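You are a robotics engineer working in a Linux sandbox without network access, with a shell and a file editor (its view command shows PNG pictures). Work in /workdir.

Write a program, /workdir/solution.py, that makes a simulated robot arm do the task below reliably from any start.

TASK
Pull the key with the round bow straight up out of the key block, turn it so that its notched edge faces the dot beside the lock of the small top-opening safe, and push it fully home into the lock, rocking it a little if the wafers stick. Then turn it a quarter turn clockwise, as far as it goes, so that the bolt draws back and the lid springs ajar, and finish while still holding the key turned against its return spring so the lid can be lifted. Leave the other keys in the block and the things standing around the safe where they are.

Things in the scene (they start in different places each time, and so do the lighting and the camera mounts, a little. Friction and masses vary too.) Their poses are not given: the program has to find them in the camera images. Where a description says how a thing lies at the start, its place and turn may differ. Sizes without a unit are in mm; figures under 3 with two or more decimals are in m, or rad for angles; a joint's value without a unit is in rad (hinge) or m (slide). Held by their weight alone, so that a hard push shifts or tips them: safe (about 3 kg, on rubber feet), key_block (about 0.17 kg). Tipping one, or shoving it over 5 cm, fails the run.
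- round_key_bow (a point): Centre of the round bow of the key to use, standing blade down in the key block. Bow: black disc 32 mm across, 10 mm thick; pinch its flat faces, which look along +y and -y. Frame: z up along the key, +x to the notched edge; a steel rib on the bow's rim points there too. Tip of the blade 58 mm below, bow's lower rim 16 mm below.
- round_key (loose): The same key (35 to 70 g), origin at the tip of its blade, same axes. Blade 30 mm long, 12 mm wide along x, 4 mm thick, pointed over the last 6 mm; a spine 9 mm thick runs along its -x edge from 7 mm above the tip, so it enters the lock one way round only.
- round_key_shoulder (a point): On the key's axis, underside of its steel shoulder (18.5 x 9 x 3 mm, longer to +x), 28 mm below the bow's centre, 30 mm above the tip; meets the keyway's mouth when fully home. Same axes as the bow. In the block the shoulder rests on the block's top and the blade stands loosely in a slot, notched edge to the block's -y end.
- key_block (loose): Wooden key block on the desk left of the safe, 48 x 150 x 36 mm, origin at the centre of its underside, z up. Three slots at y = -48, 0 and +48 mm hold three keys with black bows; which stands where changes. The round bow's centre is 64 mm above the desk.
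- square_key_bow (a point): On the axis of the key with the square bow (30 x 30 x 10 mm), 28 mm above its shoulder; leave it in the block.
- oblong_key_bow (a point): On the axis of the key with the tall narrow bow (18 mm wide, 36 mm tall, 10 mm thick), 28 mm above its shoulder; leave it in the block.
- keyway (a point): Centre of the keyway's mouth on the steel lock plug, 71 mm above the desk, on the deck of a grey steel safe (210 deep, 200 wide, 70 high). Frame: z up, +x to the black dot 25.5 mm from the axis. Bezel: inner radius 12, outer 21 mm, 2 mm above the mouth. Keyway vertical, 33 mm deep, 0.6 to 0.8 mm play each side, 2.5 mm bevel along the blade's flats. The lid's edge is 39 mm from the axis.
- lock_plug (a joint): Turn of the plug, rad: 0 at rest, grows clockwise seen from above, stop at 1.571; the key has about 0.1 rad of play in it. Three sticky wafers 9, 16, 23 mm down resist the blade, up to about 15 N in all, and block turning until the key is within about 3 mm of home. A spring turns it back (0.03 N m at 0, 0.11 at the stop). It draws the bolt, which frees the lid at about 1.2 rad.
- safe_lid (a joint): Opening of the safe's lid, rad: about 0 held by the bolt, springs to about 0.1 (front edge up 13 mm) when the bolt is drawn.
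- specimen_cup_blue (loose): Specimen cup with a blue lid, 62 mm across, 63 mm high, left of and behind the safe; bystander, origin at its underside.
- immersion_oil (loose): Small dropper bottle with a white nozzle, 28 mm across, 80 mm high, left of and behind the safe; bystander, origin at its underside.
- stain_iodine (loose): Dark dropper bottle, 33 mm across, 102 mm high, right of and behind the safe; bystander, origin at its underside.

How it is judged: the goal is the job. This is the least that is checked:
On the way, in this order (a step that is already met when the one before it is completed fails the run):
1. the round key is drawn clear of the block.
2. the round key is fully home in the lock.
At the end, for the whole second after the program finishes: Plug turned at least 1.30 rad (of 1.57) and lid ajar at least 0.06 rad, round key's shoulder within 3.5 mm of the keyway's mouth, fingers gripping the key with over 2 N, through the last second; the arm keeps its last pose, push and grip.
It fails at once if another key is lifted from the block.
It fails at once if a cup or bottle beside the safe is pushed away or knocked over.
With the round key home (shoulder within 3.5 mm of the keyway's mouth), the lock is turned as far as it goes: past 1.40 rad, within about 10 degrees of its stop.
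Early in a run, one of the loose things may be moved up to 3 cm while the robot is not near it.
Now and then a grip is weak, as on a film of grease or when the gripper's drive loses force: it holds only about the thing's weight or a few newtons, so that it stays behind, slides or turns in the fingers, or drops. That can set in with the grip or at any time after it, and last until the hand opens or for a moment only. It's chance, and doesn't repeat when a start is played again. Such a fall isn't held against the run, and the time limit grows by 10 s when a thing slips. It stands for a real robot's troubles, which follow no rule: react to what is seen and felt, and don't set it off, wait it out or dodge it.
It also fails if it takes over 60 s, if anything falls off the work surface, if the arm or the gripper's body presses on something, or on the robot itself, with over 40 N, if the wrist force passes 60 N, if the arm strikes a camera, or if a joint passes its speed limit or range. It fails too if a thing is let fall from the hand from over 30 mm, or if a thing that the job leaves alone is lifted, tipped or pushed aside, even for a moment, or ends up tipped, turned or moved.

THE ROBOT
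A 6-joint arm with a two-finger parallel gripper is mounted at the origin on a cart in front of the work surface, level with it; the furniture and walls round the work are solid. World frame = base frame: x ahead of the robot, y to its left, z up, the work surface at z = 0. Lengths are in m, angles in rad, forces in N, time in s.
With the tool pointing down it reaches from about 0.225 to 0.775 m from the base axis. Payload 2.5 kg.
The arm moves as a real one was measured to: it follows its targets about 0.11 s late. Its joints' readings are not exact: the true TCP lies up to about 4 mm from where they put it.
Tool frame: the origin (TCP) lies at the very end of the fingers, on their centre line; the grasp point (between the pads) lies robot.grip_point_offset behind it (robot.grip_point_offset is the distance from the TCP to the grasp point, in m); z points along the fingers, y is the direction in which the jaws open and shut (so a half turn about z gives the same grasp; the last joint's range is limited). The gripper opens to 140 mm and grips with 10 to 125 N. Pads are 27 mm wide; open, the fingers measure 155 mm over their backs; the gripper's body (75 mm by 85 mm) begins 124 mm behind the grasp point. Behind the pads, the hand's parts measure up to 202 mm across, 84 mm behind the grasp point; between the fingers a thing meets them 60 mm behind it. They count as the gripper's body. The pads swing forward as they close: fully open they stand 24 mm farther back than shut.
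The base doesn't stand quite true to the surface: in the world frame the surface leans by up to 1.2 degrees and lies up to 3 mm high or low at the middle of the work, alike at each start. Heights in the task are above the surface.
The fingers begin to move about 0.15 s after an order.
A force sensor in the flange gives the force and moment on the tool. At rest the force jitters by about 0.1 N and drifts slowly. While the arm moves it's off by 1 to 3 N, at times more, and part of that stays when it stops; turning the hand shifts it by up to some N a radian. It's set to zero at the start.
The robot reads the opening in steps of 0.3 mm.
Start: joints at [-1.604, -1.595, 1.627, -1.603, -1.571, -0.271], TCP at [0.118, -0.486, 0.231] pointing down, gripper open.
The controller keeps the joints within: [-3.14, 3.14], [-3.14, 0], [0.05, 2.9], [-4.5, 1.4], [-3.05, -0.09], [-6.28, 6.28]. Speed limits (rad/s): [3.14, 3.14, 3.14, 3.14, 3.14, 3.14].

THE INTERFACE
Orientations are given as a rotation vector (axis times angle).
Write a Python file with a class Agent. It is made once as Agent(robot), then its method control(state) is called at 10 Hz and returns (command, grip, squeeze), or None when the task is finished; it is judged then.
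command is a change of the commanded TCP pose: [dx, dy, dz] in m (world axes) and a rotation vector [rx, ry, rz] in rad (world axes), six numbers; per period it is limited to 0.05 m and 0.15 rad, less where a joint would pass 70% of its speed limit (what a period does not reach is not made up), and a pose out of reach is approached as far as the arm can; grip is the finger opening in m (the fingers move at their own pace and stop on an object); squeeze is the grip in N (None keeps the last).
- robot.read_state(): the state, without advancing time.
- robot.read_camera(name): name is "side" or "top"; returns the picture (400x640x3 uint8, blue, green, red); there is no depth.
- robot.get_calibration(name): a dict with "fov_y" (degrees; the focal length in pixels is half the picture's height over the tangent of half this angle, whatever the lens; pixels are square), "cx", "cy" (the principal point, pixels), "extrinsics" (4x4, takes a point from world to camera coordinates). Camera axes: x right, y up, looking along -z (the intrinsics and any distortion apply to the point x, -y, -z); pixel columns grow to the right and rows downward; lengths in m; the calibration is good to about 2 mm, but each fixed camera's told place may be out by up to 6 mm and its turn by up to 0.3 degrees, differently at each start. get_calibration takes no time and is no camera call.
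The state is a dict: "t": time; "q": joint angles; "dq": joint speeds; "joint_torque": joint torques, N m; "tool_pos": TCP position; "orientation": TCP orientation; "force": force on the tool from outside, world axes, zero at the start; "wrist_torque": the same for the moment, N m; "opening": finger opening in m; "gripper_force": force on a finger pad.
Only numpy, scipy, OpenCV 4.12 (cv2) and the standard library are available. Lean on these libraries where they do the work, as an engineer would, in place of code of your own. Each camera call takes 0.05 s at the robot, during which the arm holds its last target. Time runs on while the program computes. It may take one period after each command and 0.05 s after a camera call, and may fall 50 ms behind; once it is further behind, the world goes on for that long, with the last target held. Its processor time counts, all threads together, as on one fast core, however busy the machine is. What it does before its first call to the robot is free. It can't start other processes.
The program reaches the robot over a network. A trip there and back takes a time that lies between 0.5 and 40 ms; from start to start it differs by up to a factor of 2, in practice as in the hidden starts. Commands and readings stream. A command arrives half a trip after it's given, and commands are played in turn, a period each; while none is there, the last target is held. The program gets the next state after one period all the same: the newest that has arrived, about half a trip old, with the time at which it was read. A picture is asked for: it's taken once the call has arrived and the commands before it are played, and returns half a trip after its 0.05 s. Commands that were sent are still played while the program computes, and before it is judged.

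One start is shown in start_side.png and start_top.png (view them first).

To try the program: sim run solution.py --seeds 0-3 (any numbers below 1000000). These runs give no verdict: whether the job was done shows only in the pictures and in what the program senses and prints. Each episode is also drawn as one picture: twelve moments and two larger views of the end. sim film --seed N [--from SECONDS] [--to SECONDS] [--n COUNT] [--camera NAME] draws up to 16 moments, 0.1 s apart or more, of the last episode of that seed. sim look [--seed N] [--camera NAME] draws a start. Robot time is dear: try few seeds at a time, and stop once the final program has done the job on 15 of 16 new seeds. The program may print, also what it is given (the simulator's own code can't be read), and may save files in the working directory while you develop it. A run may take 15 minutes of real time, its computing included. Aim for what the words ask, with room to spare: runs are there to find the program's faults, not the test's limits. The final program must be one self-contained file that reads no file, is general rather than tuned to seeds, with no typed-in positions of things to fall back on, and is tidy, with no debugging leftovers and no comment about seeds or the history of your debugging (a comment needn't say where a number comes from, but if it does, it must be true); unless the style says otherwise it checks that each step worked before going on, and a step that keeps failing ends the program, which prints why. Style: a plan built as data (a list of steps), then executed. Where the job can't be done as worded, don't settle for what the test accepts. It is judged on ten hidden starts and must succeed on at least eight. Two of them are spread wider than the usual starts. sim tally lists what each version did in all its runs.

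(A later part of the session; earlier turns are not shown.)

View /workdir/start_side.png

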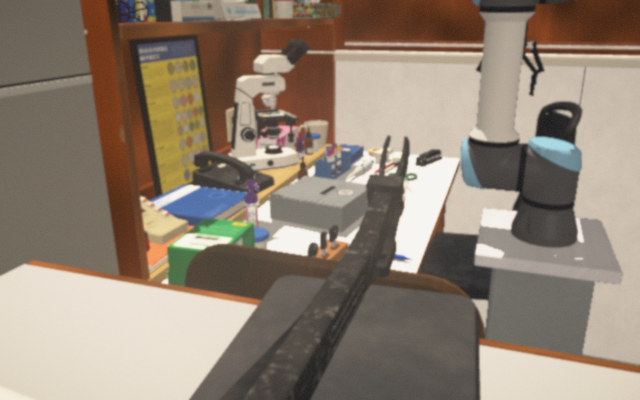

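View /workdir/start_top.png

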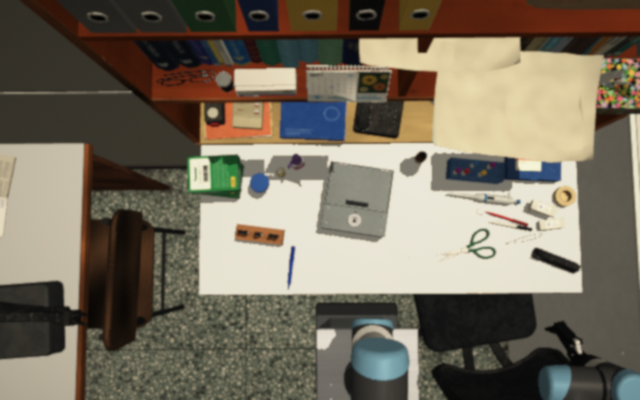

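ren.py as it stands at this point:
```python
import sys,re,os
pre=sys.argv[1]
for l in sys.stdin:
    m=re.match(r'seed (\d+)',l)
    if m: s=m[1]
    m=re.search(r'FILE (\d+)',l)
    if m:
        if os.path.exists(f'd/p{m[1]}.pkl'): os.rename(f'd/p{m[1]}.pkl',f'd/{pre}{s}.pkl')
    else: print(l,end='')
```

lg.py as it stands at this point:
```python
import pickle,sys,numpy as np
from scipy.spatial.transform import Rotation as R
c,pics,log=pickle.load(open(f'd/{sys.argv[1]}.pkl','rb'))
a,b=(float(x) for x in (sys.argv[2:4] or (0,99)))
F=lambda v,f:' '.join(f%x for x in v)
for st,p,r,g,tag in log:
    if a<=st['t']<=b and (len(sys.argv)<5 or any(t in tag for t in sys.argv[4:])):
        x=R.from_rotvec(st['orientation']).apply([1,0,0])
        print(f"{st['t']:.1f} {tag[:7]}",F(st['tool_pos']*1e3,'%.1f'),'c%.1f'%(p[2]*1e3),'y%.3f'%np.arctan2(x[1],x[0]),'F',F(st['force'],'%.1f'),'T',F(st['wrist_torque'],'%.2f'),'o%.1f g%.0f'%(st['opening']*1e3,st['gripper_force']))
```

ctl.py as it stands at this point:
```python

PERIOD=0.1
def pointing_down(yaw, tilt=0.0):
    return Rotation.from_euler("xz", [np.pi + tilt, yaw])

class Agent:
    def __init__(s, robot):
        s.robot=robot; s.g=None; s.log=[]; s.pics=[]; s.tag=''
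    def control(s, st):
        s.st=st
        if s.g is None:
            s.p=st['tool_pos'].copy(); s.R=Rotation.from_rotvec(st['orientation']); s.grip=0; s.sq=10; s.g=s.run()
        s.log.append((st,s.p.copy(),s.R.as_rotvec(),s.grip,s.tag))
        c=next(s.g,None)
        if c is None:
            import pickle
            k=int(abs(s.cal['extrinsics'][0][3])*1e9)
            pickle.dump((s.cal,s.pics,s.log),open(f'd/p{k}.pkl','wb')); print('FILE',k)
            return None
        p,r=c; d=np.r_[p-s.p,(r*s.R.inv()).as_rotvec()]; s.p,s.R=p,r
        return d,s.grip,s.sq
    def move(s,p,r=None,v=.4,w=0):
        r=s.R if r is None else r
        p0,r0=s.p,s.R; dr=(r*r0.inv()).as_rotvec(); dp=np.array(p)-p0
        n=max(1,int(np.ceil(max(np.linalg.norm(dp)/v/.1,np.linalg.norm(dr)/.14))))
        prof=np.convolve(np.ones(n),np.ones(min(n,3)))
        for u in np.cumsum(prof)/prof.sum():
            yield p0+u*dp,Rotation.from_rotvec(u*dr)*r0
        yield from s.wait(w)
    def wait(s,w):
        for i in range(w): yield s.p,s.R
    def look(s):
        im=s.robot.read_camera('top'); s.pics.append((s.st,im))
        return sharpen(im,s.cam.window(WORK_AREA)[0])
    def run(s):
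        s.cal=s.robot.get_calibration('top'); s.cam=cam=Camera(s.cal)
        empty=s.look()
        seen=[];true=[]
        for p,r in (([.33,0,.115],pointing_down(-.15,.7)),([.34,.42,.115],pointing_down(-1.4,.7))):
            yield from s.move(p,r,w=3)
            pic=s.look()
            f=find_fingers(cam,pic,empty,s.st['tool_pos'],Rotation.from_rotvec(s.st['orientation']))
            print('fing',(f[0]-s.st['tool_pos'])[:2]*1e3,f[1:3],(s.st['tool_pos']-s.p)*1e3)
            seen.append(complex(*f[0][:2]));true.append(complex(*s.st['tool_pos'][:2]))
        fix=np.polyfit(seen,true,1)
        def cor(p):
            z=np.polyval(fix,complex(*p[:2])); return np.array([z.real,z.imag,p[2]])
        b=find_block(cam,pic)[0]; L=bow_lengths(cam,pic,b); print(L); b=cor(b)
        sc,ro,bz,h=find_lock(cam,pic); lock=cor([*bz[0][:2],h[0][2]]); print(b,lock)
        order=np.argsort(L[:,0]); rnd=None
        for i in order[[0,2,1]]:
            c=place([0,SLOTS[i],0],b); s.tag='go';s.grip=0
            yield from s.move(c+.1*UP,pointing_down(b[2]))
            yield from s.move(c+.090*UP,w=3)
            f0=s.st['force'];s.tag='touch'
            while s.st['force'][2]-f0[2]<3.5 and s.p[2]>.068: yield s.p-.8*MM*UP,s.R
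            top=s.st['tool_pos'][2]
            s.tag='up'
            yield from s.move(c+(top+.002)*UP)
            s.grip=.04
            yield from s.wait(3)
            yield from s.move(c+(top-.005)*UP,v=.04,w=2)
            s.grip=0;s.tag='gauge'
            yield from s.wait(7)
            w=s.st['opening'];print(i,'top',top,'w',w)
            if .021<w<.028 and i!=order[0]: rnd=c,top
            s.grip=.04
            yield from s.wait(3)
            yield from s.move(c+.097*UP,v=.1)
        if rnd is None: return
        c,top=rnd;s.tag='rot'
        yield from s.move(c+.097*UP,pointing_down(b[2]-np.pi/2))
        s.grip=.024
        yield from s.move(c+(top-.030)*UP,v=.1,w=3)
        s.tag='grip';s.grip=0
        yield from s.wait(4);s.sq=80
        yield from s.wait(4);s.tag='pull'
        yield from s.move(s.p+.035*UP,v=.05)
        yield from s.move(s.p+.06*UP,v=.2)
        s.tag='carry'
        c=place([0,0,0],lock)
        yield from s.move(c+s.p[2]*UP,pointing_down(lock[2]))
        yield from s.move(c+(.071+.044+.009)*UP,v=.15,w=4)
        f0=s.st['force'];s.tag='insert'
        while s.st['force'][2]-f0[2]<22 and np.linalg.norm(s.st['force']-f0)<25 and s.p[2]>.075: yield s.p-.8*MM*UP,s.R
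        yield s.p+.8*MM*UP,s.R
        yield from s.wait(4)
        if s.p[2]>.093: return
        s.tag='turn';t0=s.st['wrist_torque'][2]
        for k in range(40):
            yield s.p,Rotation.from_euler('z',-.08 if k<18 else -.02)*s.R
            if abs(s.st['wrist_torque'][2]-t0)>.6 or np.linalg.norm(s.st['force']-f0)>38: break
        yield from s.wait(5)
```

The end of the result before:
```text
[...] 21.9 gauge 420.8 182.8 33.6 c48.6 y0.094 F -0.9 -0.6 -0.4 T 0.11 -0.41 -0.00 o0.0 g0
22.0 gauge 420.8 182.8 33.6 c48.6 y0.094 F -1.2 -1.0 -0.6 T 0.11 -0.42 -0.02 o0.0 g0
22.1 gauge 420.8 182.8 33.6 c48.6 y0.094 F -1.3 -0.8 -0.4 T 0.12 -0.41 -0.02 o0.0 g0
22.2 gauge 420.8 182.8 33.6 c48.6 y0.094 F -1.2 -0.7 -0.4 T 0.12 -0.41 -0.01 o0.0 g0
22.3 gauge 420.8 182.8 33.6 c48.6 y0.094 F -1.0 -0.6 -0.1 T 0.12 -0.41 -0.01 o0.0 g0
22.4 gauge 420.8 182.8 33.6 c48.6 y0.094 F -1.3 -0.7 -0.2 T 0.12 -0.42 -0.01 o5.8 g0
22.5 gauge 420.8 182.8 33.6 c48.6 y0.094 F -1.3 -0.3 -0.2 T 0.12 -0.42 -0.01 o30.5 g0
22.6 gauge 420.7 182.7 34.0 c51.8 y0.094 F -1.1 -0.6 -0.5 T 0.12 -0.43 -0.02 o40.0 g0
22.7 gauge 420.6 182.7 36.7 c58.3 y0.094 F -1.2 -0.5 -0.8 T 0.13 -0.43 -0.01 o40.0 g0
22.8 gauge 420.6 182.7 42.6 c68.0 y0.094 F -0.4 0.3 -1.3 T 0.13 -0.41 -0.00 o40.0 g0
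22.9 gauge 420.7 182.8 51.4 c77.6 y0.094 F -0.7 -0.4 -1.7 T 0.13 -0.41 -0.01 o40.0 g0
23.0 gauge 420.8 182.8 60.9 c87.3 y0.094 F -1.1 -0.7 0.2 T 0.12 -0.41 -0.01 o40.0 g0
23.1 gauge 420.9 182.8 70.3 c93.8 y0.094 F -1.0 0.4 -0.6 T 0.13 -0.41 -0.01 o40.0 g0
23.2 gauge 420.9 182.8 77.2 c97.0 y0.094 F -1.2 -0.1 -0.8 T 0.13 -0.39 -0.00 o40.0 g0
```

```bash
cd /workdir; python3 - <<'E'
s=open('ctl.py').read()
s=s.replace("        n=max(1,int(np.ceil(max(np.linalg.norm(dp)/v/.1,np.linalg.norm(dr)/.14))))","""        u=np.linspace(0,1,11)[:,None]
        wr=p0+u*dp-(Rotation.from_rotvec(u*dr)*r0).apply([0,0,.38])
        sw=np.abs(np.diff(np.unwrap(np.arctan2(wr[:,1],wr[:,0])))).max()*10
        n=max(1,int(np.ceil(max(np.linalg.norm(dp)/v/.1,np.linalg.norm(dr)/.14,(sw+np.linalg.norm(dr))/.19))))""")
s=s.replace("            pic=s.look()\n","            if np.linalg.norm(s.p-s.st['tool_pos'])>1e-3: print('LOST');return\n            pic=s.look()\n")
s=s.replace("[.34,.42,.115],pointing_down(-1.4,.7)","[.35,.44,.115],pointing_down(-.9,.75)")
open('ctl.py','w').write(s)
E
cat vis.py ctl.py > exp.py; sim run exp.py --seeds 3 | python3 ren.py e; python3 lg.py e3 5 99 touch gauge grip pull insert turn | head -230
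```

```text
seed 3: ran (5.64 s)
  peaks (forces smoothed over 0.04 s; joint_speed as a share of its limit): {'wrist_N': 1.79, 'joint_speed': 0.7}
  printed:
    fing [-0.28947472 -8.42806901] (np.float64(0.06258807758821647), np.float64(0.3933799682690518)) [-0.06079236 -0.0405806   0.01276046]
    LOST
seed 3 drawn, picture: /workdir/pics/film_20_3.png
1 run
```

```bash
cd /workdir; python3 - <<'E'
import pickle,numpy as np
np.set_printoptions(precision=2,suppress=True,linewidth=200)
c,p,log=pickle.load(open('d/e3.pkl','rb'))
def fk(q):
    T=np.eye(4)
    for t,d,a,al in zip(q,[.1625,0,0,.1333,.0997,.0996],[0,-.425,-.3922,0,0,0],[np.pi/2,0,0,np.pi/2,-np.pi/2,0]):
        c,s,ca,sa=np.cos(t),np.sin(t),np.cos(al),np.sin(al)
        T=T@np.array([[c,-s*ca,s*sa,a*c],[s,c*ca,-c*sa,a*s],[0,sa,ca,d],[0,0,0,1]])
    return T
print(fk(log[0][0]['q'])*1e3)
for st,p,*_ in log[::2]: print(st['q'],st['dq'],st['tool_pos'])
E
```

```text
[[  971.86   235.55     0.    -117.09]
 [  235.55  -971.86     0.     485.81]
 [    0.      -0.   -1000.     474.96]
 [    0.       0.       0.    1000.  ]]
[-1.6  -1.59  1.63 -1.6  -1.57 -0.27] [-0.  0. -0.  0. -0. -0.] [ 0.12 -0.49  0.23]
[-1.6  -1.61  1.65 -1.59 -1.56 -0.3 ] [ 0.03 -0.21  0.26  0.15  0.15 -0.35] [ 0.12 -0.47  0.23]
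[-1.59 -1.68  1.73 -1.54 -1.51 -0.41] [ 0.11 -0.41  0.5   0.33  0.28 -0.69] [ 0.15 -0.42  0.22]
[-1.56 -1.75  1.83 -1.47 -1.46 -0.55] [ 0.2  -0.35  0.47  0.34  0.25 -0.66] [ 0.18 -0.35  0.2 ]
[-1.51 -1.82  1.92 -1.41 -1.41 -0.67] [ 0.31 -0.27  0.43  0.3   0.24 -0.58] [ 0.21 -0.28  0.18]
[-1.44 -1.86  2.   -1.36 -1.36 -0.78] [ 0.45 -0.17  0.4   0.21  0.26 -0.48] [ 0.24 -0.21  0.17]
[-1.33 -1.88  2.08 -1.33 -1.3  -0.87] [ 0.61 -0.04  0.36  0.07  0.32 -0.37] [ 0.27 -0.15  0.15]
[-1.19 -1.87  2.14 -1.33 -1.23 -0.93] [ 0.78  0.14  0.29 -0.11  0.4  -0.28] [ 0.3  -0.08  0.13]
[-1.05 -1.84  2.18 -1.36 -1.16 -0.97] [ 0.48  0.16  0.12 -0.14  0.25 -0.12] [ 0.32 -0.02  0.12]
[-1.01 -1.82  2.19 -1.38 -1.14 -0.99] [ 0.03  0.01  0.01 -0.01  0.02 -0.01] [ 0.33 -0.    0.12]
[-1.01 -1.82  2.2  -1.38 -1.13 -0.98] [ 0.03 -0.1   0.08 -0.02  0.06  0.09] [0.33 0.   0.11]
[-0.99 -1.88  2.24 -1.39 -1.1  -0.93] [ 0.18 -0.52  0.39 -0.08  0.28  0.48] [0.33 0.02 0.12]
[-0.94 -2.01  2.33 -1.41 -1.03 -0.81] [ 0.32 -0.68  0.45 -0.15  0.36  0.74] [0.33 0.07 0.12]
[-0.86 -2.15  2.42 -1.45 -0.96 -0.63] [ 0.5  -0.67  0.42 -0.33  0.37  1.02] [0.34 0.12 0.12]
[-0.73 -2.27  2.5  -1.56 -0.89 -0.39] [ 0.76 -0.53  0.4  -0.8   0.3   1.46] [0.34 0.17 0.11]
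[-0.55 -2.34  2.58 -1.79 -0.85 -0.04] [ 1.12 -0.11  0.39 -1.63  0.04  2.02] [0.34 0.21 0.11]
[-0.3  -2.3   2.65 -2.18 -0.89  0.39] [ 1.34  0.58  0.23 -2.15 -0.44  2.12] [0.34 0.26 0.11]
[-0.01 -2.13  2.67 -2.61 -1.02  0.81] [ 1.48  1.04 -0.07 -1.99 -0.9   1.94] [0.34 0.31 0.11]
[ 0.27 -1.92  2.63 -2.94 -1.22  1.15] [ 1.33  1.   -0.35 -1.17 -1.05  1.48] [0.35 0.36 0.11]
[ 0.51 -1.74  2.54 -3.1  -1.43  1.41] [ 0.93  0.7  -0.44 -0.44 -0.83  0.97] [0.35 0.41 0.11]
[ 0.62 -1.66  2.48 -3.14 -1.53  1.53] [ 0.21  0.16 -0.12 -0.06 -0.2   0.22] [0.35 0.43 0.11]
[ 0.64 -1.65  2.47 -3.14 -1.54  1.54] [ 0.    0.   -0.   -0.   -0.01  0.01] [0.35 0.44 0.11]
```

```bash
cd /workdir; python3 - <<'E'
s=open('ctl.py').read()
s=s.replace("pointing_down(-.9,.75)","pointing_down(-1.3,.7)").replace("[0,0,.38]","[0,0,.343]")
s=s.replace("            yield from s.move(p,r,w=3)\n","            if seen: yield from s.move([.35,.36,.115],v=.48)\n            yield from s.move(p,r,v=.48,w=3)\n")
open('ctl.py','w').write(s)
E
cat vis.py ctl.py > exp.py; sim run exp.py --seeds 3 | python3 ren.py e; python3 lg.py e3 5 99 touch gauge grip pull insert turn | head -230
```

```text
seed 3: ran (39.58 s, 0.07 s of it while the program computed)
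  peaks (forces smoothed over 0.04 s; joint_speed as a share of its limit): {'wrist_N': 11.17, 'joint_speed': 0.62}
  printed:
    fing [-0.28947472 -8.42806901] (np.float64(0.06258807758821647), np.float64(0.3933799682690518)) [-0.06079236 -0.0405806   0.01276046]
    fing [-2.11369202 -5.17490024] (np.float64(0.08711179924846245), np.float64(0.09225785256341264)) [-0.04755216  0.06241073 -0.01625106]
    [[32.2159729  -2.99734363  0.12686497]
     [23.75817871 -3.44178825 -0.33890745]
     [36.07585144 -0.26431025  0.08646817]]
    [ 0.43283472  0.36512987 -0.20307289] [0.46899595 0.00348226 0.04740593]
    1 top 0.08247462357929428 w 0.01695
    2 top 0.07696417053365376 w 0.028815
    0 top 0.07384994660839928 w 0.024747
seed 3 drawn, picture: /workdir/pics/film_21_3.png
1 run
6.7 touch 432.8 365.1 89.9 c89.2 y-0.203 F -1.5 0.5 0.2 T -0.02 0.03 0.00 o0.0 g0
6.8 touch 432.8 365.1 89.3 c88.4 y-0.203 F -1.0 0.5 0.1 T -0.03 0.03 -0.01 o0.0 g0
6.9 touch 432.8 365.1 88.5 c87.6 y-0.203 F -1.7 0.4 -0.3 T -0.02 0.04 -0.00 o0.0 g0
7.0 touch 432.8 365.1 87.7 c86.8 y-0.203 F -1.7 0.3 -0.1 T -0.02 0.04 -0.00 o0.0 g0
7.1 touch 432.8 365.1 86.9 c86.0 y-0.203 F -1.3 -0.4 0.1 T -0.03 0.03 -0.01 o0.0 g0
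7.2 touch 432.8 365.1 86.1 c85.2 y-0.203 F -1.4 -0.6 -0.1 T -0.02 0.04 -0.02 o0.0 g0
7.3 touch 432.8 365.1 85.3 c84.4 y-0.203 F -1.0 -0.6 -0.5 T -0.04 0.02 -0.01 o0.0 g0
7.4 touch 432.8 365.1 84.5 c83.6 y-0.203 F -1.6 -0.4 -0.9 T -0.02 0.04 -0.00 o0.0 g0
7.5 touch 432.8 365.1 83.7 c82.8 y-0.203 F -1.9 -0.4 -0.7 T -0.01 0.05 -0.01 o0.0 g0
7.6 touch 432.8 365.1 82.9 c82.0 y-0.203 F -1.2 -0.5 -0.7 T -0.01 0.03 -0.01 o0.0 g0
7.7 touch 433.1 365.3 82.5 c81.2 y-0.203 F -1.5 -0.2 6.2 T 0.12 0.13 -0.01 o0.0 g3
8.7 gauge 432.8 365.1 77.5 c77.5 y-0.203 F -1.4 0.0 -1.0 T -0.02 0.04 -0.00 o40.0 g0
8.8 gauge 432.8 365.1 77.5 c77.5 y-0.203 F -1.3 0.0 -1.0 T -0.01 0.04 -0.00 o34.2 g0
8.9 gauge 432.9 365.1 77.5 c77.5 y-0.203 F -1.2 -0.3 -0.2 T -0.03 0.04 -0.00 o16.9 g13
9.0 gauge 432.9 365.1 77.5 c77.5 y-0.203 F -1.4 -0.0 -0.2 T -0.03 0.05 0.00 o16.9 g13
9.1 gauge 432.9 365.2 77.5 c77.5 y-0.203 F -1.7 -0.1 -0.3 T -0.02 0.04 -0.00 o16.9 g13
9.2 gauge 432.9 365.1 77.5 c77.5 y-0.203 F -1.3 0.0 -0.3 T -0.03 0.05 -0.01 o16.9 g13
9.3 gauge 432.9 365.2 77.5 c77.5 y-0.203 F -1.5 0.1 -0.1 T -0.03 0.06 0.01 o16.9 g13
9.4 gauge 432.9 365.1 77.5 c77.5 y-0.203 F -1.3 -0.2 -0.1 T -0.02 0.04 -0.00 o16.9 g13
9.5 gauge 432.9 365.1 77.5 c77.5 y-0.203 F -1.7 -0.0 -0.9 T -0.02 0.04 0.00 o22.7 g0
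9.6 gauge 432.8 365.1 77.5 c77.5 y-0.203 F -1.4 -0.3 -0.7 T -0.01 0.04 -0.00 o40.0 g0
9.7 gauge 432.7 365.1 78.0 c82.4 y-0.203 F -1.3 0.1 -1.4 T -0.01 0.03 -0.00 o40.0 g0
9.8 gauge 432.7 365.0 82.1 c92.1 y-0.203 F -1.1 -0.1 -0.9 T -0.02 0.04 -0.01 o40.0 g0
9.9 gauge 432.9 365.2 90.0 c97.0 y-0.203 F -1.6 -0.3 -0.7 T -0.01 0.03 -0.00 o40.0 g0
10.7 touch 442.5 412.1 89.9 c89.2 y-0.203 F -1.9 -0.0 -0.5 T -0.01 0.03 -0.00 o0.0 g0
10.8 touch 442.5 412.2 89.3 c88.4 y-0.203 F -1.8 0.1 -1.1 T -0.01 0.05 0.00 o0.0 g0
10.9 touch 442.5 412.1 88.5 c87.6 y-0.203 F -1.4 0.1 -0.5 T -0.01 0.04 -0.00 o0.0 g0
11.0 touch 442.5 412.1 87.7 c86.8 y-0.203 F -1.8 0.1 -0.3 T -0.01 0.04 -0.00 o0.0 g0
11.1 touch 442.5 412.1 86.9 c86.0 y-0.203 F -1.8 0.1 -0.1 T -0.02 0.04 -0.01 o0.0 g0
11.2 touch 442.5 412.1 86.1 c85.2 y-0.203 F -1.2 -0.0 -0.7 T -0.01 0.03 -0.01 o0.0 g0
11.3 touch 442.5 412.1 85.3 c84.4 y-0.203 F -1.3 -0.2 -0.7 T -0.01 0.03 -0.01 o0.0 g0
11.4 touch 442.5 412.1 84.5 c83.6 y-0.203 F -1.5 -0.0 -0.8 T -0.01 0.03 -0.00 o0.0 g0
11.5 touch 442.5 412.1 83.7 c82.8 y-0.203 F -1.6 -0.3 -1.1 T -0.02 0.04 -0.01 o0.0 g0
11.6 touch 442.5 412.1 82.9 c82.0 y-0.203 F -1.5 -0.1 -1.2 T -0.01 0.03 -0.00 o0.0 g0
11.7 touch 442.5 412.1 82.1 c81.2 y-0.203 F -1.5 -0.0 -0.6 T -0.01 0.03 -0.00 o0.0 g0
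11.8 touch 442.5 412.1 81.3 c80.4 y-0.203 F -1.6 -0.1 -1.0 T -0.02 0.04 -0.01 o0.0 g0
11.9 touch 442.5 412.1 80.5 c79.6 y-0.203 F -1.4 -0.2 -1.3 T -0.02 0.04 -0.00 o0.0 g0
12.0 touch 442.5 412.1 79.7 c78.8 y-0.203 F -1.1 0.4 -1.1 T -0.01 0.04 -0.00 o0.0 g0
12.1 touch 442.5 412.1 78.9 c78.0 y-0.203 F -1.4 -0.1 -0.6 T -0.02 0.04 -0.01 o0.0 g0
12.2 touch 442.5 412.1 78.1 c77.2 y-0.203 F -1.2 -0.1 -1.2 T -0.02 0.03 -0.00 o0.0 g0
12.3 touch 442.5 412.1 77.3 c76.4 y-0.203 F -0.9 -0.1 -0.3 T -0.01 0.04 -0.00 o0.0 g0
12.4 touch 442.8 412.4 77.0 c75.6 y-0.203 F -1.2 0.1 6.5 T 0.08 0.19 -0.00 o0.0 g4
13.4 gauge 442.5 412.1 72.0 c72.0 y-0.203 F -1.3 -0.1 -0.6 T -0.02 0.03 -0.00 o40.0 g0
13.5 gauge 442.5 412.1 72.0 c72.0 y-0.203 F -1.1 -0.0 -0.8 T -0.01 0.03 -0.00 o34.2 g0
13.6 gauge 442.6 412.2 72.1 c72.0 y-0.203 F -1.4 0.1 -0.1 T -0.02 0.05 0.00 o28.8 g12
13.7 gauge 442.6 412.2 72.1 c72.0 y-0.203 F -1.2 0.2 0.3 T -0.02 0.04 -0.01 o28.8 g12
13.8 gauge 442.6 412.2 72.1 c72.0 y-0.203 F -1.2 0.3 0.3 T -0.02 0.04 -0.00 o28.8 g12
13.9 gauge 442.6 412.2 72.1 c72.0 y-0.203 F -1.1 -0.2 0.2 T -0.03 0.05 0.00 o28.8 g12
14.0 gauge 442.6 412.2 72.1 c72.0 y-0.203 F -1.1 0.2 0.2 T -0.02 0.05 -0.00 o28.8 g12
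14.1 gauge 442.6 412.2 72.1 c72.0 y-0.203 F -1.4 -0.0 0.4 T -0.03 0.04 0.01 o28.8 g12
14.2 gauge 442.5 412.2 72.0 c72.0 y-0.203 F -1.3 0.3 -0.6 T -0.02 0.04 -0.01 o34.9 g0
14.3 gauge 442.5 412.1 72.0 c72.0 y-0.203 F -1.3 0.2 -0.7 T -0.01 0.03 -0.01 o40.0 g0
14.4 gauge 442.4 412.1 72.2 c74.7 y-0.203 F -1.2 0.1 -1.0 T -0.02 0.03 -0.01 o40.0 g0
14.5 gauge 442.4 412.1 74.6 c80.3 y-0.203 F -1.2 0.2 -1.4 T -0.02 0.05 -0.01 o40.0 g0
14.6 gauge 442.4 412.1 79.6 c88.7 y-0.203 F -1.7 -0.5 -2.1 T -0.02 0.04 -0.00 o40.0 g0
14.7 gauge 442.5 412.2 86.9 c94.2 y-0.203 F -1.7 -0.2 -1.1 T -0.01 0.04 -0.00 o40.0 g0
14.8 gauge 442.6 412.2 92.9 c97.0 y-0.203 F -1.7 0.4 -0.7 T -0.02 0.03 -0.02 o40.0 g0
15.8 touch 423.2 318.1 89.9 c89.2 y-0.203 F -0.5 -0.3 -0.6 T -0.01 0.02 -0.00 o0.0 g0
15.9 touch 423.2 318.1 89.3 c88.4 y-0.203 F -1.0 -0.2 -0.8 T -0.02 0.03 -0.00 o0.0 g0
16.0 touch 423.2 318.1 88.5 c87.6 y-0.203 F -0.8 -0.4 -0.2 T -0.02 0.03 -0.01 o0.0 g0
16.1 touch 423.2 318.1 87.7 c86.8 y-0.203 F -1.2 -0.7 -0.7 T -0.02 0.03 -0.02 o0.0 g0
16.2 touch 423.2 318.1 86.9 c86.0 y-0.203 F -1.2 -0.3 -0.8 T -0.02 0.03 -0.01 o0.0 g0
16.3 touch 423.2 318.1 86.1 c85.2 y-0.203 F -1.2 -0.4 0.4 T -0.01 0.03 -0.01 o0.0 g0
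16.4 touch 423.2 318.1 85.3 c84.4 y-0.203 F -1.4 -0.7 -0.1 T -0.03 0.03 0.00 o0.0 g0
16.5 touch 423.2 318.1 84.5 c83.6 y-0.203 F -1.5 -0.5 0.0 T -0.02 0.03 -0.01 o0.0 g0
16.6 touch 423.2 318.1 83.7 c82.8 y-0.203 F -1.7 -0.3 -0.5 T -0.01 0.04 -0.01 o0.0 g0
16.7 touch 423.2 318.1 82.9 c82.0 y-0.203 F -1.8 -0.3 -0.4 T -0.02 0.03 -0.01 o0.0 g0
16.8 touch 423.2 318.1 82.1 c81.2 y-0.203 F -1.7 -0.4 -0.5 T -0.02 0.04 -0.01 o0.0 g0
16.9 touch 423.2 318.1 81.3 c80.4 y-0.203 F -2.1 -0.2 -0.9 T -0.02 0.04 -0.01 o0.0 g0
17.0 touch 423.2 318.1 80.5 c79.6 y-0.203 F -1.8 0.2 -0.1 T -0.02 0.04 -0.00 o0.0 g0
17.1 touch 423.2 318.1 79.7 c78.8 y-0.203 F -1.4 0.2 -0.3 T -0.02 0.03 0.00 o0.0 g0
17.2 touch 423.2 318.1 78.9 c78.0 y-0.203 F -1.0 0.3 -0.3 T -0.02 0.03 -0.00 o0.0 g0
17.3 touch 423.2 318.1 78.1 c77.2 y-0.203 F -1.0 0.2 -0.4 T -0.02 0.02 -0.00 o0.0 g0
17.4 touch 423.2 318.1 77.3 c76.4 y-0.203 F -1.3 0.2 0.0 T -0.02 0.03 -0.00 o0.0 g0
17.5 touch 423.2 318.1 76.5 c75.6 y-0.203 F -1.3 0.2 -0.2 T -0.02 0.03 0.00 o0.0 g0
17.6 touch 423.2 318.1 75.7 c74.8 y-0.203 F -1.5 0.4 -0.4 T -0.00 0.03 0.00 o0.0 g0
17.7 touch 423.2 318.1 74.9 c74.0 y-0.203 F -1.1 -0.3 -0.3 T -0.00 0.02 -0.00 o0.0 g0
17.8 touch 423.2 318.1 74.1 c73.2 y-0.203 F -0.7 0.8 1.9 T 0.13 0.07 -0.00 o0.0 g1
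17.9 touch 423.6 318.4 73.8 c72.4 y-0.203 F -1.6 0.7 9.2 T 0.12 0.22 0.00 o0.0 g5
18.9 gauge 423.1 318.1 68.8 c68.8 y-0.203 F -0.9 0.6 -1.0 T -0.01 0.04 -0.00 o40.0 g0
19.0 gauge 423.2 318.1 68.9 c68.8 y-0.203 F -1.2 0.5 -0.7 T -0.00 0.04 0.01 o34.2 g0
19.1 gauge 423.2 318.1 68.9 c68.8 y-0.203 F -1.0 -0.3 0.5 T -0.08 0.06 0.00 o24.7 g13
19.2 gauge 423.2 318.1 68.9 c68.8 y-0.203 F -1.1 0.0 0.1 T -0.06 0.06 -0.00 o24.7 g13
19.3 gauge 423.2 318.1 68.9 c68.8 y-0.203 F -1.2 0.1 0.4 T -0.06 0.05 -0.01 o24.7 g13
19.4 gauge 423.2 318.1 68.9 c68.8 y-0.203 F -1.3 -0.3 0.3 T -0.07 0.05 -0.00 o24.7 g13
19.5 gauge 423.2 318.1 68.9 c68.8 y-0.203 F -1.1 0.0 0.3 T -0.07 0.05 -0.00 o24.7 g13
19.6 gauge 423.2 318.1 68.9 c68.8 y-0.203 F -1.1 0.0 0.5 T -0.07 0.06 -0.00 o24.7 g13
19.7 gauge 423.2 318.1 68.9 c68.8 y-0.203 F -1.1 0.2 -0.5 T -0.02 0.04 -0.00 o30.8 g0
19.8 gauge 423.2 318.1 68.9 c68.8 y-0.203 F -0.7 0.2 -0.8 T -0.01 0.01 0.01 o40.0 g0
19.9 gauge 423.1 318.1 69.2 c72.0 y-0.203 F -0.4 0.2 -0.9 T -0.01 0.02 0.00 o40.0 g0
20.0 gauge 423.0 318.1 71.8 c78.2 y-0.203 F -1.8 0.3 -0.8 T -0.00 0.03 0.00 o40.0 g0
20.1 gauge 423.0 318.1 77.5 c87.6 y-0.203 F -1.8 0.5 -1.9 T -0.01 0.05 -0.00 o40.0 g0
20.2 gauge 423.2 318.1 85.7 c93.9 y-0.203 F -1.4 -0.5 -1.1 T -0.01 0.03 -0.01 o40.0 g0
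20.3 gauge 423.3 318.2 92.3 c97.0 y-0.203 F -1.4 -1.0 -0.8 T -0.02 0.04 -0.01 o40.0 g0
22.9 grip 423.2 318.1 43.8 c43.8 y-1.774 F 0.4 -0.9 -0.6 T -0.03 0.01 0.00 o24.1 g0
23.0 grip 423.2 318.1 43.8 c43.8 y-1.774 F -0.0 -0.9 -0.3 T -0.02 0.00 0.00 o18.0 g0
23.1 grip 423.2 318.1 43.9 c43.8 y-1.774 F 0.1 -0.7 0.1 T -0.00 0.11 0.01 o9.5 g15
23.2 grip 423.2 318.1 43.9 c43.8 y-1.774 F -0.1 -0.9 0.1 T -0.02 0.11 0.01 o9.5 g15
23.3 grip 423.3 318.3 44.1 c43.8 y-1.774 F -0.2 -0.3 3.2 T 0.09 0.19 0.02 o6.8 g81
23.4 grip 423.3 318.3 44.1 c43.8 y-1.774 F 0.2 -0.2 2.9 T 0.11 0.20 0.01 o6.8 g81
23.5 grip 423.3 318.3 44.1 c43.8 y-1.774 F 0.1 -0.3 3.1 T 0.11 0.19 0.01 o6.8 g81
23.6 grip 423.3 318.3 44.1 c43.8 y-1.774 F -0.2 0.2 3.2 T 0.11 0.18 0.01 o6.8 g81
23.7 pull 423.2 318.2 44.2 c45.5 y-1.774 F 0.7 -0.5 -0.6 T 0.01 0.01 -0.00 o6.8 g81
23.8 pull 423.0 318.1 45.4 c48.8 y-1.774 F 0.4 -0.2 -1.5 T -0.03 0.02 -0.00 o6.8 g81
23.9 pull 423.0 318.1 48.4 c53.8 y-1.774 F 0.1 0.1 -1.7 T -0.02 0.02 -0.00 o6.8 g81
24.0 pull 423.1 318.1 52.9 c58.8 y-1.774 F 0.2 -0.4 -1.3 T -0.02 0.00 0.01 o6.8 g81
24.1 pull 423.1 318.1 57.9 c63.8 y-1.774 F 0.6 -0.4 -1.9 T -0.02 0.01 0.01 o6.8 g81
24.2 pull 423.1 318.1 62.9 c68.8 y-1.774 F -0.2 -1.2 -2.3 T -0.01 0.01 0.00 o6.8 g81
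24.3 pull 423.1 318.1 67.9 c73.8 y-1.774 F -0.1 -0.1 -1.6 T -0.01 0.01 0.00 o6.8 g81
24.4 pull 423.2 318.1 72.7 c77.2 y-1.774 F 0.1 -0.7 -1.7 T -0.00 0.02 0.01 o6.8 g81
24.5 pull 423.2 318.1 76.3 c78.8 y-1.774 F 0.1 -0.7 -1.4 T -0.01 -0.00 0.01 o6.8 g81
24.6 pull 423.0 318.1 79.0 c85.5 y-1.774 F 0.2 -0.4 -2.2 T -0.01 0.00 0.01 o6.8 g81
24.7 pull 422.9 318.0 85.1 c98.8 y-1.774 F -0.1 -0.7 -2.3 T -0.02 0.02 -0.00 o6.8 g81
24.8 pull 423.0 318.0 97.2 c118.8 y-1.774 F 0.2 -2.0 -2.3 T -0.03 0.02 0.01 o6.8 g81
24.9 pull 423.3 318.2 114.7 c132.2 y-1.774 F 0.7 0.2 -1.5 T -0.00 -0.01 0.01 o6.8 g81
25.0 pull 423.4 318.2 128.9 c138.8 y-1.774 F -0.3 -0.7 0.4 T -0.01 0.01 0.00 o6.8 g81
27.2 insert 469.0 3.5 123.9 c123.2 y0.047 F -1.4 -1.0 -1.0 T -0.01 0.03 -0.01 o6.8 g81
27.3 insert 469.0 3.5 123.3 c122.4 y0.047 F -1.6 -0.7 -1.6 T -0.01 0.04 -0.01 o6.8 g81
27.4 insert 469.0 3.5 122.5 c121.6 y0.047 F -1.5 -0.9 -1.5 T -0.01 0.04 -0.01 o6.8 g81
27.5 insert 469.0 3.5 121.7 c120.8 y0.047 F -1.7 -0.6 -1.9 T -0.01 0.04 -0.00 o6.8 g81
27.6 insert 469.0 3.5 120.9 c120.0 y0.047 F -1.7 -0.2 -2.1 T -0.01 0.05 -0.00 o6.8 g81
27.7 insert 468.9 3.5 120.1 c119.2 y0.047 F -1.8 -1.0 -1.5 T -0.02 0.05 -0.00 o6.8 g81
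27.8 insert 469.0 3.5 119.3 c118.4 y0.047 F -1.5 -1.1 -1.7 T -0.02 0.04 -0.02 o6.8 g81
27.9 insert 469.0 3.5 118.5 c117.6 y0.047 F -1.5 -1.4 -1.4 T -0.02 0.04 -0.01 o6.8 g81
28.0 insert 469.0 3.5 117.7 c116.8 y0.047 F -1.6 -1.3 -1.0 T -0.02 0.04 -0.02 o6.8 g81
28.1 insert 469.0 3.5 116.9 c116.0 y0.047 F -1.8 -0.8 -1.4 T -0.01 0.04 -0.01 o6.8 g81
28.2 insert 469.0 3.5 116.1 c115.2 y0.047 F -1.5 -0.8 -1.5 T -0.01 0.05 -0.01 o6.8 g81
28.3 insert 469.0 3.5 115.3 c114.4 y0.047 F -1.7 -0.9 -1.6 T -0.00 0.04 -0.01 o6.8 g81
28.4 insert 469.0 3.5 114.5 c113.6 y0.047 F -1.7 -0.7 -0.9 T -0.02 0.03 -0.02 o6.8 g81
28.5 insert 469.0 3.5 113.7 c112.8 y0.047 F -1.1 -0.1 -1.4 T -0.01 0.03 0.00 o6.8 g81
28.6 insert 469.0 3.5 112.9 c112.0 y0.047 F -1.3 -0.3 -1.3 T -0.01 0.04 -0.00 o6.8 g81
28.7 insert 469.0 3.5 112.1 c111.2 y0.047 F -1.1 -0.3 -1.3 T -0.01 0.03 -0.00 o6.8 g81
28.8 insert 469.0 3.5 111.3 c110.4 y0.047 F -1.1 0.1 -1.1 T -0.01 0.02 -0.00 o6.8 g81
28.9 insert 468.9 3.5 110.5 c109.6 y0.047 F -1.2 -0.3 -1.4 T -0.01 0.03 0.00 o6.8 g81
29.0 insert 469.0 3.5 109.7 c108.8 y0.047 F -1.0 -0.2 -1.4 T -0.01 0.05 -0.00 o6.8 g81
29.1 insert 468.9 3.5 108.9 c108.0 y0.047 F -1.1 -0.1 -1.5 T 0.00 0.03 -0.01 o6.8 g81
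29.2 insert 469.0 3.5 108.1 c107.2 y0.047 F -1.2 0.2 -1.6 T -0.01 0.04 0.01 o6.8 g81
29.3 insert 469.0 3.5 107.3 c106.4 y0.047 F -1.5 -0.1 -1.1 T -0.01 0.04 -0.01 o6.8 g81
29.4 insert 469.0 3.5 106.5 c105.6 y0.047 F -1.7 -0.3 -0.8 T -0.00 0.04 -0.00 o6.8 g81
29.5 insert 468.9 3.5 105.7 c104.8 y0.047 F -1.5 0.2 -0.7 T -0.00 0.03 -0.01 o6.8 g81
29.6 insert 469.0 3.5 104.9 c104.0 y0.047 F -0.8 -0.1 -1.2 T -0.00 0.03 0.00 o6.8 g81
29.7 insert 468.9 3.5 104.1 c103.2 y0.047 F -1.0 0.1 -0.9 T 0.00 0.03 0.00 o6.8 g81
29.8 insert 469.0 3.5 103.3 c102.4 y0.047 F -0.9 0.2 -0.7 T -0.01 0.03 0.01 o6.8 g81
29.9 insert 469.0 3.5 102.5 c101.6 y0.047 F -1.2 0.0 -0.6 T -0.02 0.03 0.01 o6.8 g81
30.0 insert 469.0 3.5 101.7 c100.8 y0.047 F -1.3 -0.5 -0.3 T -0.14 0.02 0.00 o6.8 g81
30.1 insert 469.0 3.4 100.9 c100.0 y0.047 F -1.0 -0.5 -0.2 T -0.32 0.01 0.00 o6.8 g81
30.2 insert 469.0 3.3 100.1 c99.2 y0.047 F -1.4 -1.7 -0.1 T -0.42 0.01 -0.01 o6.8 g81
30.3 insert 469.0 3.3 99.3 c98.4 y0.047 F -1.4 -1.5 -0.3 T -0.49 0.01 -0.00 o6.8 g81
30.4 insert 469.0 3.3 98.6 c97.6 y0.047 F -0.7 -2.1 -0.3 T -0.53 -0.09 -0.01 o6.8 g81
30.5 insert 469.1 3.3 97.8 c96.8 y0.047 F -0.2 -2.3 -0.7 T -0.55 -0.26 -0.01 o6.8 g81
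30.6 insert 469.1 3.3 97.0 c96.0 y0.047 F -0.2 -2.3 -1.0 T -0.56 -0.34 -0.01 o6.8 g81
30.7 insert 469.2 3.3 96.2 c95.2 y0.047 F -0.4 -2.1 -0.5 T -0.58 -0.36 -0.01 o6.8 g81
30.8 insert 469.2 3.2 95.4 c94.4 y0.047 F -0.3 -1.8 -0.6 T -0.60 -0.37 -0.02 o6.8 g81
30.9 insert 469.2 3.2 94.6 c93.6 y0.047 F -0.3 -1.6 -0.3 T -0.61 -0.38 -0.02 o6.8 g81
31.0 insert 469.2 3.2 93.9 c92.8 y0.047 F -1.0 -1.4 2.7 T -0.57 -0.12 -0.01 o6.8 g81
31.1 insert 469.2 3.2 93.2 c92.0 y0.047 F -1.4 -1.6 4.2 T -0.50 0.22 -0.01 o6.8 g81
31.2 insert 469.2 3.2 92.5 c91.2 y0.047 F -1.8 -1.8 4.4 T -0.52 0.25 0.00 o6.8 g81
31.3 insert 469.2 3.2 91.7 c90.4 y0.047 F -2.1 -1.4 3.6 T -0.52 0.27 -0.01 o6.8 g82
31.4 insert 469.2 3.2 90.9 c89.6 y0.047 F -1.9 -1.6 3.5 T -0.52 0.31 -0.02 o6.8 g82
31.5 insert 469.2 3.2 90.1 c88.8 y0.047 F -1.9 -1.6 4.3 T -0.53 0.32 -0.02 o6.8 g82
31.6 insert 469.2 3.2 89.2 c88.0 y0.047 F -0.9 -1.4 -1.3 T -0.66 -0.20 -0.01 o6.8 g81
31.7 insert 469.2 3.2 88.3 c87.2 y0.047 F -0.9 -2.0 0.7 T -0.67 -0.18 -0.01 o6.8 g81
31.8 insert 469.2 3.2 87.5 c86.4 y0.047 F -0.9 -2.6 0.5 T -0.68 -0.17 -0.02 o6.8 g81
31.9 insert 469.2 3.2 86.8 c85.6 y0.047 F -1.7 -2.1 4.3 T -0.61 0.22 -0.01 o6.8 g82
32.0 insert 469.2 3.2 86.1 c84.8 y0.047 F -1.9 -2.0 4.6 T -0.57 0.46 -0.02 o6.8 g82
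32.1 insert 469.2 3.2 85.3 c84.0 y0.047 F -2.4 -1.3 4.9 T -0.57 0.47 -0.02 o6.8 g82
32.2 insert 469.2 3.2 84.5 c83.2 y0.047 F -2.4 -1.8 4.9 T -0.59 0.51 -0.01 o6.8 g82
32.3 insert 469.2 3.2 83.7 c82.4 y0.047 F -2.6 -1.7 4.8 T -0.60 0.52 -0.01 o6.8 g82
32.4 insert 469.2 3.1 82.9 c81.6 y0.047 F -3.4 -2.1 4.8 T -0.61 0.54 -0.02 o6.8 g82
32.5 insert 469.2 3.2 82.0 c80.8 y0.047 F -1.8 -2.5 0.7 T -0.77 -0.06 -0.02 o6.8 g81
32.6 insert 469.2 3.1 81.1 c80.0 y0.047 F -1.7 -2.7 1.3 T -0.75 0.05 -0.03 o6.8 g81
32.7 insert 469.2 3.1 80.3 c79.2 y0.047 F -1.8 -2.7 1.4 T -0.76 0.06 -0.02 o6.8 g81
32.8 insert 469.2 3.1 79.6 c78.4 y0.047 F -3.3 -2.1 6.3 T -0.66 0.58 -0.02 o6.8 g82
32.9 insert 469.2 3.1 78.9 c77.6 y0.047 F -3.2 -2.1 6.3 T -0.65 0.68 -0.02 o6.8 g82
33.0 insert 469.2 3.1 78.1 c76.8 y0.047 F -3.0 -2.0 6.6 T -0.66 0.71 -0.02 o6.8 g82
33.1 insert 469.2 3.1 77.3 c76.0 y0.047 F -2.9 -1.7 6.5 T -0.68 0.72 -0.02 o6.8 g82
33.2 insert 469.2 3.1 76.5 c75.2 y0.047 F -3.2 -2.1 6.5 T -0.68 0.77 -0.01 o6.8 g82
33.3 insert 469.2 3.1 75.7 c74.4 y0.047 F -3.2 -1.9 6.8 T -0.69 0.79 -0.01 o6.8 g82
33.4 insert 469.1 3.1 75.0 c75.2 y0.047 F -1.0 -2.8 1.9 T -0.86 0.03 -0.02 o6.8 g81
33.5 insert 469.1 3.1 75.1 c75.2 y0.047 F 0.5 -3.2 -4.1 T -1.00 -0.60 -0.02 o6.8 g81
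33.6 insert 469.1 3.1 75.1 c75.2 y0.047 F 0.8 -3.2 -4.4 T -1.02 -0.75 -0.02 o6.8 g81
33.7 insert 469.1 3.1 75.1 c75.2 y0.047 F 1.1 -3.0 -4.8 T -1.02 -0.77 -0.02 o6.8 g81
33.8 insert 469.1 3.1 75.1 c75.2 y0.047 F 1.1 -3.1 -4.7 T -1.02 -0.77 -0.02 o6.8 g81
33.9 turn 469.1 3.1 75.1 c75.2 y0.037 F 0.7 -2.0 -3.9 T -0.94 -0.68 0.03 o6.8 g81
34.0 turn 469.1 3.2 75.2 c75.2 y-0.023 F 1.4 -2.7 -3.7 T -0.80 -0.82 0.05 o6.8 g81
34.1 turn 469.2 3.2 75.2 c75.2 y-0.099 F 2.6 -2.7 -4.2 T -0.71 -1.00 0.05 o6.8 g81
34.2 turn 469.2 3.2 75.2 c75.2 y-0.178 F 2.7 -2.4 -4.4 T -0.67 -1.22 0.05 o6.8 g81
34.3 turn 469.3 3.2 75.2 c75.2 y-0.258 F 3.2 -2.1 -4.9 T -0.71 -1.39 0.06 o6.8 g81
34.4 turn 469.4 3.2 75.3 c75.2 y-0.338 F 3.9 -2.3 -4.0 T -0.78 -1.57 0.06 o6.8 g81
34.5 turn 469.4 3.2 75.3 c75.2 y-0.418 F 3.8 -2.5 -4.4 T -0.92 -1.70 0.07 o6.8 g81
34.6 turn 469.5 3.1 75.4 c75.2 y-0.498 F 4.1 -3.3 -3.5 T -1.19 -1.66 0.07 o6.8 g81
34.7 turn 469.5 3.0 75.4 c75.2 y-0.578 F 4.8 -3.7 -3.6 T -1.22 -1.78 0.07 o6.8 g81
34.8 turn 469.6 3.0 75.4 c75.2 y-0.658 F 4.4 -3.6 -3.9 T -1.26 -1.87 0.08 o6.8 g81
34.9 turn 469.6 3.0 75.5 c75.2 y-0.738 F 5.0 -3.5 -4.0 T -1.31 -1.96 0.07 o6.8 g81
35.0 turn 469.7 2.9 75.5 c75.2 y-0.818 F 5.5 -3.7 -3.3 T -1.32 -2.07 0.07 o6.8 g81
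35.1 turn 469.7 2.9 75.5 c75.2 y-0.898 F 5.1 -3.2 -3.8 T -1.36 -2.15 0.08 o6.8 g81
35.2 turn 469.7 2.9 75.5 c75.2 y-0.978 F 5.1 -4.2 -4.0 T -1.39 -2.24 0.08 o6.8 g81
35.3 turn 469.7 2.9 75.5 c75.2 y-1.058 F 5.7 -3.8 -4.8 T -1.43 -2.33 0.09 o6.8 g81
35.4 turn 469.8 2.9 75.5 c75.2 y-1.138 F 7.3 -4.4 -3.6 T -1.48 -2.41 0.09 o6.8 g81
35.5 turn 469.8 2.9 75.5 c75.2 y-1.218 F 6.3 -4.3 -4.4 T -1.54 -2.48 0.10 o6.8 g81
35.6 turn 469.8 2.8 75.5 c75.2 y-1.298 F 7.4 -4.6 -3.6 T -1.58 -2.56 0.11 o6.8 g81
35.7 turn 469.8 2.8 75.5 c75.2 y-1.371 F 6.9 -5.6 -2.7 T -1.56 -2.37 0.03 o6.8 g81
35.8 turn 469.8 2.8 75.6 c75.2 y-1.406 F 7.4 -5.4 -3.5 T -1.61 -2.49 0.05 o6.8 g81
35.9 turn 469.8 2.8 75.6 c75.2 y-1.429 F 7.6 -5.4 -4.4 T -1.63 -2.50 0.06 o6.8 g81
36.0 turn 469.8 2.8 75.6 c75.2 y-1.449 F 6.9 -4.9 -3.6 T -1.65 -2.50 0.07 o6.8 g81
36.1 turn 469.8 2.8 75.6 c75.2 y-1.469 F 7.4 -5.2 -3.5 T -1.65 -2.52 0.08 o6.8 g81
36.2 turn 469.8 2.8 75.6 c75.2 y-1.489 F 6.8 -5.4 -4.0 T -1.68 -2.51 0.07 o6.8 g81
36.3 turn 469.9 2.8 75.6 c75.2 y-1.509 F 6.5 -5.1 -3.7 T -1.69 -2.53 0.09 o6.8 g81
36.4 turn 469.9 2.8 75.6 c75.2 y-1.529 F 6.7 -5.0 -3.9 T -1.73 -2.53 0.10 o6.8 g81
36.5 turn 469.9 2.8 75.6 c75.2 y-1.549 F 6.4 -5.4 -3.6 T -1.73 -2.56 0.11 o6.8 g81
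36.6 turn 469.9 2.8 75.6 c75.2 y-1.569 F 7.7 -5.2 -4.1 T -1.75 -2.58 0.12 o6.8 g81
36.7 turn 469.9 2.8 75.6 c75.2 y-1.589 F 6.8 -5.3 -3.5 T -1.77 -2.60 0.11 o6.8 g81
36.8 turn 469.9 2.8 75.6 c75.2 y-1.609 F 7.3 -5.9 -4.0 T -1.79 -2.62 0.12 o6.8 g81
36.9 turn 469.9 2.7 75.6 c75.2 y-1.629 F 7.1 -5.9 -4.1 T -1.80 -2.62 0.11 o6.8 g81
37.0 turn 469.9 2.7 75.6 c75.2 y-1.649 F 7.7 -6.0 -3.8 T -1.81 -2.65 0.12 o6.8 g81
37.1 turn 469.9 2.7 75.6 c75.2 y-1.669 F 8.5 -5.6 -4.0 T -1.82 -2.66 0.11 o6.8 g81
37.2 turn 469.9 2.7 75.6 c75.2 y-1.689 F 8.5 -5.8 -4.2 T -1.84 -2.68 0.11 o6.8 g81
37.3 turn 469.9 2.7 75.6 c75.2 y-1.709 F 8.1 -5.6 -3.9 T -1.86 -2.68 0.13 o6.8 g81
37.4 turn 469.9 2.7 75.6 c75.2 y-1.729 F 8.6 -6.2 -3.2 T -1.87 -2.69 0.13 o6.8 g81
37.5 turn 469.9 2.7 75.6 c75.2 y-1.749 F 8.6 -6.4 -3.5 T -1.89 -2.72 0.13 o6.8 g81
37.6 turn 469.9 2.7 75.6 c75.2 y-1.769 F 8.5 -5.7 -3.9 T -1.92 -2.69 0.14 o6.8 g81
37.7 turn 469.9 2.7 75.6 c75.2 y-1.789 F 8.4 -6.6 -3.9 T -1.94 -2.70 0.19 o6.8 g81
37.8 turn 469.9 2.7 75.6 c75.2 y-1.809 F 7.7 -6.5 -4.4 T -1.97 -2.68 0.24 o6.8 g81
37.9 turn 469.9 2.7 75.6 c75.2 y-1.827 F 7.2 -6.7 -3.9 T -1.93 -2.66 0.29 o6.8 g81
38.0 turn 469.9 2.7 75.6 c75.2 y-1.832 F 7.3 -6.3 -4.1 T -1.94 -2.64 0.29 o6.8 g81
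38.1 turn 469.9 2.7 75.6 c75.2 y-1.833 F 6.7 -6.0 -3.9 T -1.96 -2.64 0.30 o6.8 g81
38.2 turn 469.9 2.7 75.6 c75.2 y-1.833 F 7.1 -6.1 -3.7 T -1.95 -2.64 0.30 o6.8 g81
38.3 turn 469.9 2.7 75.6 c75.2 y-1.833 F 7.0 -6.3 -3.9 T -1.95 -2.65 0.31 o6.8 g81
```

View /workdir/pics/film_21_3.png

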